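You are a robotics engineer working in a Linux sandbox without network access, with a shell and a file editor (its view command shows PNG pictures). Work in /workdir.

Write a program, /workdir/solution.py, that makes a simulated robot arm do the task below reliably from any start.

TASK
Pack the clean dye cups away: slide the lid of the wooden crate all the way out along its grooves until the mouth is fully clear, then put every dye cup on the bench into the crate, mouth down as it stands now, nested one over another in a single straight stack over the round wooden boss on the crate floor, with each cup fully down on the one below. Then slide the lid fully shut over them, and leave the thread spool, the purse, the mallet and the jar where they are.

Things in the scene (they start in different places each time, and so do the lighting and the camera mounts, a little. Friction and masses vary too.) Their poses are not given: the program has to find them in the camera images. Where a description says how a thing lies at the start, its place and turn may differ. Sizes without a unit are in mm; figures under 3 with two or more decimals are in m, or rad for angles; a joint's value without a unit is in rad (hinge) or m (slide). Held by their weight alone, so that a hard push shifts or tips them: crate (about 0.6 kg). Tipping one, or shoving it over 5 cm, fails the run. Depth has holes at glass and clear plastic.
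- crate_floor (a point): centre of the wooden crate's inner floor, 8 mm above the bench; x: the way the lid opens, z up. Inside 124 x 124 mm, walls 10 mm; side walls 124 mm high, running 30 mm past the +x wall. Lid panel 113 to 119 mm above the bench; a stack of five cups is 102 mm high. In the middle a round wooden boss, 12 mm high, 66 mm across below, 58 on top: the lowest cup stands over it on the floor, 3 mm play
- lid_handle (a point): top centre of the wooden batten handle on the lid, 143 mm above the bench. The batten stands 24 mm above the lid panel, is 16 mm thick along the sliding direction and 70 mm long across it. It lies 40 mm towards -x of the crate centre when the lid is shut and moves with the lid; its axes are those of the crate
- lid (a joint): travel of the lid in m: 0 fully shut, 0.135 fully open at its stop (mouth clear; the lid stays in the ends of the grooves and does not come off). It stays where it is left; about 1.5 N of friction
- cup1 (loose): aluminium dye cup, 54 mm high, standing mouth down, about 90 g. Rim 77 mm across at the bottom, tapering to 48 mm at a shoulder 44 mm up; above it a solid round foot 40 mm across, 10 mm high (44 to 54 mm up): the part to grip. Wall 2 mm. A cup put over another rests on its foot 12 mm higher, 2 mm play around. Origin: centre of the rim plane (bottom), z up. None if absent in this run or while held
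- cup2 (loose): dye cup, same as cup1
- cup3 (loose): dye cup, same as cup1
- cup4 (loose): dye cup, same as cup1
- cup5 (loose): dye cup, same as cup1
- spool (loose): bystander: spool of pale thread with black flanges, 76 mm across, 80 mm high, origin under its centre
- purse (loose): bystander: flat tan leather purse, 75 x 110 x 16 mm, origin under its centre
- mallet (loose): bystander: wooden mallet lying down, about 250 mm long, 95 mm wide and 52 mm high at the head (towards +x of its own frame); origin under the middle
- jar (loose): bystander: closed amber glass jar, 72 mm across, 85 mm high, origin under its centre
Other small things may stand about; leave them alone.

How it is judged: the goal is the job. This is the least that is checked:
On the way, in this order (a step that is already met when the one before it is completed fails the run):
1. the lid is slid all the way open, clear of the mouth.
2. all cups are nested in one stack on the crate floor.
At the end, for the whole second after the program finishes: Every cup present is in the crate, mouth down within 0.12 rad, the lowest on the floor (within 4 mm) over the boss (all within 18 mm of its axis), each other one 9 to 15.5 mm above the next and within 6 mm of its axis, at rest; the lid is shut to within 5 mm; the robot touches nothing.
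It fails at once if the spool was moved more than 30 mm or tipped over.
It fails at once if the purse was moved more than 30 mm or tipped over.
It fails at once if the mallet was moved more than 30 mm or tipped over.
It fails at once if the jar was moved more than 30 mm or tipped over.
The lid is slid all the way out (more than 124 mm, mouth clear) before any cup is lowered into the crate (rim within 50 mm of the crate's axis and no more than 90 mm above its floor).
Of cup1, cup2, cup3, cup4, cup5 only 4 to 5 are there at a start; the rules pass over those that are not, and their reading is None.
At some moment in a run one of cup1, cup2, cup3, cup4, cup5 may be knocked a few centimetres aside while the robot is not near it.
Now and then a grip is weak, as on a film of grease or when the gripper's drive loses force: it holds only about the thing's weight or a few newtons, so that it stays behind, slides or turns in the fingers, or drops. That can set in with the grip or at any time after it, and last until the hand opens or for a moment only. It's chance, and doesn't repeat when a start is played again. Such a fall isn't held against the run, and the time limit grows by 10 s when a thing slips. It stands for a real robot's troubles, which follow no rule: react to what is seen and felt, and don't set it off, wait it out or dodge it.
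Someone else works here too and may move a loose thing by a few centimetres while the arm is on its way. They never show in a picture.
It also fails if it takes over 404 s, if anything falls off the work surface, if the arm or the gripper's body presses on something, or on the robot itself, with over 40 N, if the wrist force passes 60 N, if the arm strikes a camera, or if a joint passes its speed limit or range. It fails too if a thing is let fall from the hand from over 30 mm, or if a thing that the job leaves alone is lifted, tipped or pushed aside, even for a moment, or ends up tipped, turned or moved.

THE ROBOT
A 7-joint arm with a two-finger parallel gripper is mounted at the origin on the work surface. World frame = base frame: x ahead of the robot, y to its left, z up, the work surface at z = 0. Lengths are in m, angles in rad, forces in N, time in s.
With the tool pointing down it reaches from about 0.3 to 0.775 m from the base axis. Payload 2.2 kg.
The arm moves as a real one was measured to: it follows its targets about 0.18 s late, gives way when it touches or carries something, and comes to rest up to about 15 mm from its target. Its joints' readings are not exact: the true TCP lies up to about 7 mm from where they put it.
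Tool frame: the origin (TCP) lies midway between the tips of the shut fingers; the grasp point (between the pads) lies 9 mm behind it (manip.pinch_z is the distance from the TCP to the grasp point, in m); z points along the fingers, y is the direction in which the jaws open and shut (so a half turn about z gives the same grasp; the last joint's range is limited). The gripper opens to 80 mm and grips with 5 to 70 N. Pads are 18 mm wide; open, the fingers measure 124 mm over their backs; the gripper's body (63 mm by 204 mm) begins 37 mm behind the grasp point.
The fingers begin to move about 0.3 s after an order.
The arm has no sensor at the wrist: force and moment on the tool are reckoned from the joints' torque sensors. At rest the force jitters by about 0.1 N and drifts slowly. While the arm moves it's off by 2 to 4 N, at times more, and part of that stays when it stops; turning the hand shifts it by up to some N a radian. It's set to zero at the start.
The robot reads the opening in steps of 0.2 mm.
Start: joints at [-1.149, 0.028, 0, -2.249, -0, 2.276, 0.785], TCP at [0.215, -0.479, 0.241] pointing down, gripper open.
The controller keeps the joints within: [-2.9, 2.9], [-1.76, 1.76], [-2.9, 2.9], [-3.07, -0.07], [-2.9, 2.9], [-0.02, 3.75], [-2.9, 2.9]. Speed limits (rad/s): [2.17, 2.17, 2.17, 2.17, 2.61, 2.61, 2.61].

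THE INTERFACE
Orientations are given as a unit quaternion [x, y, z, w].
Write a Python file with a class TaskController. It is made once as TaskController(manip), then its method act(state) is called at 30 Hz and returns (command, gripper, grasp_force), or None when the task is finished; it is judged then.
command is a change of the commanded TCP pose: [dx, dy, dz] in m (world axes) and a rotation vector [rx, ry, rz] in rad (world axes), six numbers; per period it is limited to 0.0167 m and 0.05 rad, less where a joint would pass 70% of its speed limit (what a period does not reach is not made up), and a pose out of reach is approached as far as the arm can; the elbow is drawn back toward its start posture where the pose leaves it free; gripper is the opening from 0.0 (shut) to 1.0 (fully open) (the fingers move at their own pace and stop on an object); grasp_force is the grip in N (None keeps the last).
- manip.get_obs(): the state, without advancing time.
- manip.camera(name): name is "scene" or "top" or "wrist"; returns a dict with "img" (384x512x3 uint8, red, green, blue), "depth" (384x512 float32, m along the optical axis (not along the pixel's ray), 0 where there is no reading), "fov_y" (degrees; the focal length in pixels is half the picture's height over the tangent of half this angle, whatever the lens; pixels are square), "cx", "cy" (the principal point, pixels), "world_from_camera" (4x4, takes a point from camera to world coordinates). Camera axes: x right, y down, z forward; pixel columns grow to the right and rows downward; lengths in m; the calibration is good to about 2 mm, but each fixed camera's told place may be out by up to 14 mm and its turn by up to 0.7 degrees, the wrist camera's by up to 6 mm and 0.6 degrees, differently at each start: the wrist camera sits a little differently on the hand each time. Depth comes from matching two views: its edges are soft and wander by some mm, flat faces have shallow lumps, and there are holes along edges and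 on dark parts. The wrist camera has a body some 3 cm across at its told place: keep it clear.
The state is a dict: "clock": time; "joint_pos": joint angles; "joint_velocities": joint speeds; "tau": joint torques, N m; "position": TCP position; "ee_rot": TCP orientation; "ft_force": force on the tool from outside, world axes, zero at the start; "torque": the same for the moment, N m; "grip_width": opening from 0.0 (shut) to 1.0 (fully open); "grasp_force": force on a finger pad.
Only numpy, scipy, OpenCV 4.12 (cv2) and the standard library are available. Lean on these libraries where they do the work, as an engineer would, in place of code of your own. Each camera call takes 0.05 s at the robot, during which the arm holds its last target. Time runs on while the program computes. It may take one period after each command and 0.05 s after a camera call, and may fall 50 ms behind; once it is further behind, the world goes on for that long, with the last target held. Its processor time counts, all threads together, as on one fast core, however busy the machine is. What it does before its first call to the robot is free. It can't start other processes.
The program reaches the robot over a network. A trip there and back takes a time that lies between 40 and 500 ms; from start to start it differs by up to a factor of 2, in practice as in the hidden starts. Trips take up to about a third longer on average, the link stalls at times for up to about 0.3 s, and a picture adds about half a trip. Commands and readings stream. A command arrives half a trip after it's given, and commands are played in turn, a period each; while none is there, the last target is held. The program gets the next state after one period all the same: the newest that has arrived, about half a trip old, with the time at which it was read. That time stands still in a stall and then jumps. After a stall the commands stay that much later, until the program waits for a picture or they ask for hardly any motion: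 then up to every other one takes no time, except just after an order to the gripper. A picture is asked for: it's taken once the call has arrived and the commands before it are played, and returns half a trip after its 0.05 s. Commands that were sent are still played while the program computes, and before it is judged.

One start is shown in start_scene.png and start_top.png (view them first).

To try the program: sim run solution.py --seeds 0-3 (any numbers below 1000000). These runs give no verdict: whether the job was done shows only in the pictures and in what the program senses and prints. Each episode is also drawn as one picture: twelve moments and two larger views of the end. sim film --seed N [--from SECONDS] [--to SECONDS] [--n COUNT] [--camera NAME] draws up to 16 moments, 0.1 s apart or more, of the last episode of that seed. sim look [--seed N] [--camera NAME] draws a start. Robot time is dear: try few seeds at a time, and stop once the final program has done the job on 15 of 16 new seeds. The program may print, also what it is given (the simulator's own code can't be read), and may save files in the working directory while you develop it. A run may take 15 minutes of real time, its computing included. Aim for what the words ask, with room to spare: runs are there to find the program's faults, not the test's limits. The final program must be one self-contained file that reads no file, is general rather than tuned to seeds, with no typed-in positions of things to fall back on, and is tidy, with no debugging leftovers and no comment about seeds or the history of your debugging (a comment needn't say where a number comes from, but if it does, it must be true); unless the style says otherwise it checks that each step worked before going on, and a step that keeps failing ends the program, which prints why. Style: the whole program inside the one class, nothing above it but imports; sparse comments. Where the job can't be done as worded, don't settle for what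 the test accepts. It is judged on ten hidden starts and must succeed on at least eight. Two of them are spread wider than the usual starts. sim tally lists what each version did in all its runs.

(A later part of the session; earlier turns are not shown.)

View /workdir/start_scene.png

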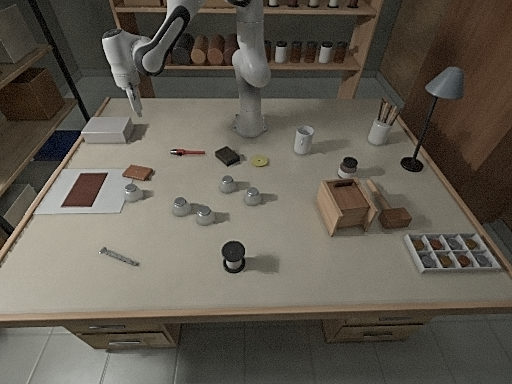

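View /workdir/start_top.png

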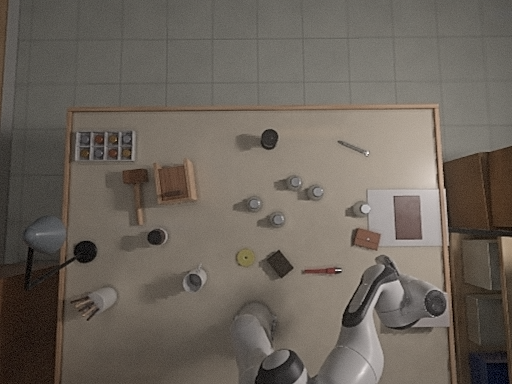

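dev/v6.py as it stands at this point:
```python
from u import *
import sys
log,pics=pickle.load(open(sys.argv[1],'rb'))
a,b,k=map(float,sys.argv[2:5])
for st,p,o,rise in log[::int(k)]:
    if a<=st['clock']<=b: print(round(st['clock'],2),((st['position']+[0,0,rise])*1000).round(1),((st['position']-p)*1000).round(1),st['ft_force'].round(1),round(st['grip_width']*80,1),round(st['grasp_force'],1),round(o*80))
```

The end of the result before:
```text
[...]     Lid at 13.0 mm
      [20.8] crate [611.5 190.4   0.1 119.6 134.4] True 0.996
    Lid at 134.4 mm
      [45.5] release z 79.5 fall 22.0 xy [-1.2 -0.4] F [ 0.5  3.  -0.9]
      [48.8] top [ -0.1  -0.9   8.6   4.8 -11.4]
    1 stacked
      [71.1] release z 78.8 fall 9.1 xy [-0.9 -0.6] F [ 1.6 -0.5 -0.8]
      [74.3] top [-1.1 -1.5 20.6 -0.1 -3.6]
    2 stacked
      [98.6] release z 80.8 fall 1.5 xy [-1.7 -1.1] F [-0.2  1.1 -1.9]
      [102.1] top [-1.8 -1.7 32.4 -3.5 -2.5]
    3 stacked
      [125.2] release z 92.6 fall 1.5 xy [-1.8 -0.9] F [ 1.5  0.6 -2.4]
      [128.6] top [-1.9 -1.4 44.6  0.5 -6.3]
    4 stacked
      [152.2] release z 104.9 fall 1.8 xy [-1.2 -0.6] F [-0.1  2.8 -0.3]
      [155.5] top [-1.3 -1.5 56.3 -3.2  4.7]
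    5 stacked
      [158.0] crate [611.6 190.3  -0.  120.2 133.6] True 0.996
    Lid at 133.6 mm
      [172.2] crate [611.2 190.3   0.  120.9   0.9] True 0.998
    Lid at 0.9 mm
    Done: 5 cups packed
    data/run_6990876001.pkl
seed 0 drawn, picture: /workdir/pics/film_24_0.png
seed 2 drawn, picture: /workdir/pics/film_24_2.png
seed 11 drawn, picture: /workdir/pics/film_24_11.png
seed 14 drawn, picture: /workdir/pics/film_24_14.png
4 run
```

```bash
cd /workdir/dev; python3 v6.py ../data/run_6991050661.pkl 58 65.5 3; echo; python3 v6.py ../data/run_6991029090.pkl 9 18 4; cd ..; sim film --seed 2 --from 61 --to 65 --n 12; sim tally
```

```text
58.01 [ 607.  -135.6   49.4] [-0.6  2.8  2.7] [-1.5  0.5  1.3] 64.0 0.0 64
58.12 [ 607.  -135.6   49.4] [-0.5  2.8  2.7] [-1.4  1.3  1.3] 64.0 0.0 0
58.22 [ 607.  -135.6   49.4] [-0.5  2.8  2.7] [-1.2  1.   1.1] 64.0 0.0 0
58.31 [ 607.  -135.6   49.4] [-0.5  2.8  2.7] [-1.4  0.9  0.9] 64.0 0.0 0
58.42 [ 607.  -135.7   49.4] [-0.5  2.7  2.7] [-1.1  1.   0.9] 64.0 0.0 0
58.52 [ 607.  -135.7   49.4] [-0.5  2.7  2.7] [-1.1  0.9  0.9] 64.0 0.0 0
58.62 [ 607.  -135.7   49.4] [-0.5  2.7  2.7] [-1.1  1.   1.2] 64.0 0.0 0
58.72 [ 607.  -135.7   49.3] [-0.5  2.7  2.7] [-1.1  1.   1.1] 64.0 0.0 0
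58.82 [ 607.  -135.7   49.3] [-0.5  2.7  2.7] [-1.1  1.1  1.1] 58.7 0.0 0
58.91 [ 607.  -135.7   49.3] [-0.5  2.7  2.7] [-1.2  1.2  1.2] 50.0 0.0 0
59.02 [ 607.  -135.7   49.3] [-0.5  2.7  2.7] [-1.2  0.7  0.9] 39.3 3.9 0
59.12 [ 607.  -135.7   49.3] [-0.5  2.7  2.7] [-0.9  1.5  1. ] 38.6 30.0 0
59.22 [ 607.  -135.7   49.3] [-0.5  2.7  2.7] [-1.   1.4  1. ] 38.6 30.0 0
59.32 [ 607.  -135.7   49.3] [-0.5  2.7 -1.9] [-1.1  1.7  1.4] 38.6 30.0 0
59.42 [ 607.  -135.7   49.3] [ -0.5   2.7 -11.5] [-0.9  1.3  1.5] 38.6 22.5 0
59.51 [ 607.  -135.7   49.3] [ -0.5   2.7 -20.1] [-1.1  1.1  1. ] 39.3 7.9 0
59.62 [ 607.  -135.7   49.3] [ -0.5   2.7 -22.3] [-0.9  1.   1.3] 39.3 7.7 0
59.71 [ 607.  -135.7   49.3] [ -0.5   2.7 -22.3] [-1.1  1.2  1.4] 39.3 7.7 0
59.82 [ 607.1 -135.7   49.5] [ -0.4   2.7 -22.2] [-0.9  1.3 -0.4] 39.3 7.7 0
59.92 [ 608.  -135.9   51.6] [  0.5   2.5 -20. ] [-0.3  0.7 -0.9] 39.3 7.7 0
60.01 [ 610.  -136.3   56.8] [  2.5   2.1 -14.9] [-2.6  0.5 -3.5] 39.3 7.7 0
60.12 [ 611.6 -136.6   63.4] [ 4.1  1.8 -8.2] [-1.2  1.4 -1.8] 39.3 7.7 0
60.22 [ 612.2 -136.7   67.1] [ 4.7  1.7 -4.6] [-1.   0.5 -0. ] 39.3 7.7 0
60.32 [ 612.3 -136.7   68. ] [ 4.8  1.7 -3.7] [-1.4 -0.8 -1.8] 39.3 7.7 0
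60.42 [ 612.2 -136.8   67.9] [ 4.7  1.6 -3.7] [-1.1 -0.6 -1.6] 39.3 7.7 0
61.08 [ 612.1 -136.8   67.9] [ 4.6  1.6 -8.9] [-1.1 -0.7 -1.8] 39.3 7.7 0
61.17 [ 612.1 -136.8   67.9] [  4.6   1.6 -22.4] [-0.9 -0.8 -1.8] 39.3 7.7 0
61.27 [ 612.1 -136.8   67.9] [  4.6   1.6 -41.7] [-0.8 -0.8 -1.7] 39.3 7.7 0
61.38 [ 612.1 -136.8   67.9] [  4.6   1.6 -64.1] [-0.7 -0.8 -1.6] 39.3 7.7 0
61.48 [ 612.1 -136.8   67.9] [  4.6   1.6 -87. ] [-0.6 -0.9 -1.6] 39.3 7.7 0
61.58 [ 612.1 -136.7   68.9] [   4.6    1.6 -106.5] [-1.2 -0.4 -3.4] 39.3 7.7 0
61.67 [ 612.3 -136.8   74.3] [   4.8    1.6 -116.9] [ 0.8  0.5 -4.4] 39.0 7.7 0
61.77 [ 613.1 -136.8   87.7] [   5.6    1.6 -111.7] [-0.6  2.5 -2.2] 32.0 0.0 0
61.88 [ 614.  -136.8  110.8] [  6.5   0.4 -89.2] [1.3 0.5 0.4] 10.4 0.0 0
61.98 [ 614.  -136.6  136.3] [  6.6  -5.4 -63.7] [ 1.  -0.4 -2. ] 1.2 0.0 0
62.08 [ 613.  -136.2  161.4] [  5.8 -15.7 -38.6] [-1.6  0.3  0.2] 0.5 0.0 0
62.18 [ 611.6 -135.8  182.3] [  4.7 -30.  -17.7] [0.7 1.3 1.9] 0.5 0.0 0
62.27 [ 610.3 -135.4  195.2] [  3.7 -48.   -4.8] [ 0.1  1.9 -0.3] 0.5 0.0 0
62.38 [ 609.4 -134.6  201.4] [  3.2 -68.7   1.4] [ 1.2 -0.3  0.5] 0.5 0.0 0
62.48 [ 609.5 -131.6  201.4] [  3.8 -89.9   1.4] [ 0.3 -1.2 -0.2] 0.5 0.0 0
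62.58 [ 610.5 -125.1  201.2] [   5.3 -109.6    1.2] [-1.8 -1.8  0.4] 0.5 0.0 0
62.68 [ 612.3 -114.2  200.8] [   7.5 -126.5    0.8] [ 0.7 -0.9  0.4] 0.5 0.0 0
62.77 [613.9 -99.5 199.8] [   9.7 -140.7   -0.2] [-0.5 -1.1 -0.6] 0.5 0.0 0
62.88 [615.5 -76.8 198.1] [  11.8 -147.5   -1.9] [2.  1.3 0.1] 0.5 0.0 0
62.98 [616.2 -52.2 196.7] [  13.1 -152.5   -3.3] [ 0.   2.1 -1.1] 0.5 0.0 0
63.08 [616.2 -25.3 196.3] [  13.6 -154.8   -3.7] [0.3 1.3 0.2] 0.5 0.0 0
63.18 [615.7   3.  196.5] [  13.6 -154.7   -3.5] [-0.3  1.   0.6] 0.5 0.0 0
63.28 [614.7  32.3 196.8] [  13.1 -152.2   -3.2] [ 0.9  1.4 -2.8] 0.5 0.0 0
63.38 [612.2  62.2 196.9] [  11.1 -147.2   -3.1] [ 0.8 -0.8 -0.1] 0.5 0.0 0
63.48 [608.1  91.8 196.9] [   7.4 -140.    -3.1] [-0. -1.  1.] 0.5 0.0 0
63.58 [603.4 118.3 197.2] [   3.  -133.    -2.8] [ 0.  -0.4 -0.4] 0.5 0.0 0
63.68 [598.1 148.3 199.2] [  -1.9 -119.    -0.8] [-0.2 -0.3 -0.8] 0.5 0.0 0
63.77 [595.1 172.6 201.4] [  -4.7 -106.9    1.4] [0.9 0.2 0.7] 0.5 0.0 0
63.88 [593.  197.5 202.9] [ -6.7 -89.6   2.9] [-0.4 -0.7 -0. ] 0.5 0.0 0
63.98 [591.8 220.3 203.2] [ -7.8 -69.4   3.2] [-1.6  0.1  0.7] 0.5 0.0 0
64.08 [591.2 242.1 202.8] [ -8.4 -47.6   2.8] [-0.6 -0.5  0.1] 0.5 0.0 0
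64.18 [591.  259.3 202.1] [ -8.6 -30.4   2.1] [ 0.5  0.  -0. ] 0.5 0.0 0
64.28 [591.1 273.2 201.4] [ -8.5 -16.5   1.4] [ 0.9  1.3 -0.5] 0.5 0.0 0
64.38 [591.4 283.2 201. ] [-8.3 -6.5  1. ] [ 0.8 -0.8 -0. ] 0.5 0.0 0
64.48 [591.9 288.8 200.6] [-7.7 -1.   0.6] [ 2.1 -0.6  0.2] 0.5 0.0 0
64.58 [593.  290.  200.4] [-6.6  0.3  0.4] [-0.2  0.1 -0.6] 0.5 0.0 0
64.67 [594.1 289.1 200.4] [-5.5 -0.6  0.4] [ 0.  -0.1 -0.4] 0.5 0.0 0
64.78 [595.1 287.9 200.5] [-4.6 -1.8  0.5] [ 0.2 -0.7  1.8] 0.5 0.0 0
64.88 [595.5 287.3 200.6] [-4.2 -2.4  0.6] [ 0.5 -0.4  1.3] 0.5 0.0 0
64.98 [595.6 287.3 200.6] [-4.  -2.5  0.6] [ 0.4 -0.4  0.8] 0.5 0.0 0

9.09 [408.9 166.6 134. ] [1.7 0.2 3.6] [ 1.6 -0.4  1.9] 0.5 0.0 0
9.22 [408.9 166.6 131.4] [1.7 0.3 1. ] [ 1.9 -1.   2.6] 0.5 0.0 0
9.36 [409.  166.8 131.4] [1.7 0.4 1. ] [ 2.1 -0.6  2.7] 0.5 0.0 0
9.49 [409.  166.9 131.4] [0.9 0.8 1. ] [ 1.6 -0.3  2.7] 0.5 0.0 0
9.62 [409.  166.9 131.4] [-1.1  1.4  1. ] [ 1.6 -0.3  2.6] 0.5 0.0 0
9.76 [409.  166.8 131.4] [-4.   2.2  1. ] [1.5 0.2 3.1] 0.5 0.0 0
9.89 [409.  166.8 131.4] [-7.8  3.2  1. ] [1.1 0.3 3.3] 0.5 0.0 0
10.03 [409.1 166.7 131.4] [-12.3   4.4   1. ] [0.4 0.7 3.3] 0.5 0.0 0
10.16 [409.4 166.2 131.4] [-17.2   5.4   1.1] [1.2 0.2 4.3] 0.5 0.0 0
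10.29 [410.1 165.1 131.5] [-22.5   6.    1.2] [2.6 0.4 4.3] 0.5 0.0 0
10.43 [411.1 163.4 131.6] [-27.9   6.3   1.3] [2.4 1.9 0.3] 0.5 0.0 0
10.56 [412.7 161.5 132. ] [-33.2   6.3   1.7] [1.8 0.1 0.3] 0.5 0.0 0
10.69 [416.4 160.  132.9] [-36.7   6.9   2.6] [ 2.4 -0.4  0.8] 0.5 0.0 0
10.82 [421.5 158.8 133.3] [-39.    7.8   3.1] [1.8 0.8 0.3] 0.5 0.0 0
10.96 [426.6 157.5 133.1] [-41.5   8.8   2.9] [-0.2 -2.2  2.9] 0.5 0.9 0
11.09 [432.  156.  133.1] [-43.8   9.4   2.9] [-1.  -1.6  1.8] 0.5 0.9 0
11.22 [438.4 154.1 133.1] [-44.9   9.7   2.9] [-0.6 -1.7  2.5] 0.5 0.9 0
11.36 [445.4 152.2 133.1] [-45.4  10.    3. ] [-0.1 -0.2  2.4] 0.5 0.9 0
11.49 [452.7 150.6 133.2] [-45.4  10.5   3. ] [ 0.5 -2.4  1.5] 0.5 0.9 0
11.62 [460.2 148.8 133.2] [-44.9  10.7   3. ] [ 0.9 -0.6  2.3] 0.5 0.9 0
11.76 [467.7 147.  133.2] [-44.   10.8   3.1] [-1.2 -0.6  2.6] 0.5 0.9 0
11.89 [475.1 145.2 133.3] [-42.6  10.7   3.2] [ 0.1 -0.6  1.8] 0.5 0.9 0
12.03 [482.4 143.4 133.3] [-40.7  10.5   3.2] [0.2 0.2 3.4] 0.5 0.9 0
12.16 [489.6 141.4 133.3] [-38.3   9.9   3.3] [-0.6 -1.7  3.3] 0.5 0.9 0
12.29 [496.5 139.3 133.4] [-35.4   8.9   3.3] [-0.9 -0.9  1.7] 0.5 0.9 0
12.43 [503.1 137.2 133.3] [-32.    7.8   3.2] [-0.3 -0.1  2.5] 0.5 0.9 0
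12.56 [509.1 135.5 133.1] [-28.2   6.7   3.1] [-1.  -0.4  1.6] 0.5 0.9 0
12.69 [514.6 134.  132.9] [-23.8   5.5   2.9] [-0.9 -1.8 -0.4] 0.5 0.9 0
12.82 [519.4 132.6 132.8] [-19.2   4.2   2.8] [-0.4 -0.9  2. ] 0.5 0.8 0
12.96 [523.4 131.5 132.7] [-15.1   3.1   2.6] [-0.9  0.6  0.2] 0.5 0.8 0
13.09 [526.6 130.7 132.5] [-11.9   2.2   2.5] [-0.1  1.8  2.5] 0.5 0.8 0
13.22 [528.9 130.2 132.3] [-9.7  1.7  2.3] [-1.2 -0.   1.8] 0.5 0.8 0
13.36 [530.1 130.1 132.1] [-8.5  1.6  2.1] [-1.5  0.1  1.6] 0.5 0.8 0
13.49 [530.5 130.1 132. ] [-8.1  1.6  1.9] [-0.9  0.3  1.5] 0.5 0.8 0
13.62 [530.6 130.1 132. ] [-8.5  1.7  2. ] [-1.4  0.   1.4] 0.5 0.8 0
13.76 [530.6 130.1 132. ] [-10.5   2.1   2. ] [-1.2  0.1  1.2] 0.5 0.8 0
13.89 [530.6 130.1 132. ] [-13.5   2.8   2.2] [-1.3  0.2  1. ] 0.5 0.8 0
14.03 [530.6 130.  132. ] [-17.2   3.6   2.3] [-1.3  0.3  1. ] 0.5 0.8 0
14.16 [530.7 130.  132. ] [-20.9   4.4   2.5] [-1.3  0.2  1.3] 0.5 0.8 0
14.29 [531.4 129.8 132. ] [-23.9   4.9   2.7] [-2.   1.2  2.1] 0.5 0.8 0
14.43 [533.  129.2 132. ] [-25.    4.9   2.8] [-1.7 -0.8  1.5] 0.5 0.8 0
14.56 [535.8 128.2 132.1] [-23.8   4.3   3. ] [-0.3 -2.1  2.3] 0.5 0.8 0
14.69 [539.4 127.1 132. ] [-20.5   3.3   2.9] [-0.1 -0.3  4.9] 0.5 0.8 0
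14.82 [543.4 126.1 132.1] [-16.5   2.3   3. ] [-0.8 -0.4  3. ] 0.5 0.8 0
14.96 [547.1 125.1 132. ] [-12.8   1.3   2.9] [-0.2  0.3  2.9] 0.5 0.8 0
15.09 [550.1 124.3 132. ] [-9.8  0.5  2.9] [-0.7  0.4  2.7] 0.5 0.8 0
15.22 [551.9 123.9 131.9] [-8.   0.1  2.8] [-0.7  0.4  3. ] 0.5 0.8 0
15.36 [552.4 123.9 131.6] [-7.5  0.1  2.5] [-0.2  0.4  3.5] 0.5 0.8 0
15.49 [552.6 124.  131.6] [-5.6 -0.4  2.5] [-0.5  0.3  3.5] 0.5 0.8 0
15.62 [552.6 124.  131.6] [ 4.6 -3.4  2.5] [-0.3  0.3  3.3] 0.5 0.7 0
15.76 [552.6 124.  131.6] [15.9 -6.7  2.5] [-0.2  0.1  3.3] 0.5 0.7 0
15.89 [552.6 124.  131.6] [19.5 -7.8  1.9] [-0.3  0.1  3.4] 0.5 0.7 0
16.02 [552.6 124.  131.6] [19.5 -7.8 -9.2] [-0.2  0.2  3.3] 0.5 0.7 0
16.16 [552.5 124.  131.5] [ 19.5  -7.7 -25.9] [ 0.9 -0.   2.9] 0.5 0.4 0
16.29 [550.  125.6 129.8] [ 17.   -6.1 -38.7] [3.5 1.2 1.9] 0.5 0.0 0
16.43 [544.3 128.8 126.1] [ 13.   -3.4 -47.7] [1.8 0.9 0.3] 0.5 0.0 0
16.56 [542.4 130.6 127.2] [ 17.5  -3.4 -64.3] [ 1.3  0.4 -1.1] 0.5 0.0 0
16.69 [543.7 130.9 137.4] [ 27.7  -5.5 -78.9] [ 0.5 -0.4  0.9] 0.5 0.0 0
16.82 [543.5 130.5 153.5] [ 36.8  -8.5 -88.4] [1.  1.6 0.4] 0.5 0.0 0
16.96 [542.9 130.2 166.4] [ 43.5 -10.8 -95.5] [ 3.4 -0.1 -0.2] 0.5 0.0 0
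17.09 [540.9 130.7 176. ] [ 44.4 -11.1 -94. ] [ 2.3 -0.9 -1.1] 0.5 0.0 0
17.23 [536.3 132.8 191.7] [ 39.8  -9.  -78.3] [ 2.1  0.4 -1.6] 0.5 0.0 0
17.36 [529.2 135.9 216.7] [ 32.7  -5.9 -53.3] [ 3.2 -0.9 -1.1] 0.5 0.0 0
17.49 [520.4 138.6 244.6] [ 23.9  -3.2 -25.4] [ 1.8 -0.2  0.4] 0.5 0.0 0
17.62 [512.3 140.1 265.7] [15.9 -1.7 -4.3] [ 3.  -0.1  0.3] 0.5 0.0 0
17.76 [507.8 140.  273.5] [11.4 -1.8  3.5] [1.9 1.2 1. ] 0.5 0.0 0
17.89 [505.9 139.4 272.1] [ 9.4 -2.3  2.1] [ 2.  -0.2  1.2] 0.5 0.0 0
picture: /workdir/pics/part_0_2.png
version 1, dev/cap.py: 4 runs, on seeds 0-3; peak wrist force 0 N, highest fall 0 mm, largest shift of a thing to be left alone 0 mm
version 2, dev/ex1.py: 1 runs, on seeds 2; peak wrist force 2 N, highest fall 0 mm, largest shift of a thing to be left alone 0 mm
version 3, dev/cap.py: 12 runs, on seeds 4-15; peak wrist force 0 N, highest fall 0 mm, largest shift of a thing to be left alone 0 mm
version 4, dev/r.py: 2 runs, on seeds 2,7; peak wrist force 24 N, highest fall 0 mm, largest shift of a thing to be left alone 0 mm
version 5, dev/r.py: 1 runs, on seeds 7; peak wrist force 2 N, highest fall 8 mm, largest shift of a thing to be left alone 0 mm
version 6, dev/r.py: 4 runs, on seeds 0,2,11,14; peak wrist force 3 N, highest fall 15 mm, largest shift of a thing to be left alone 0 mm
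The program as it stands hasn't run.
```

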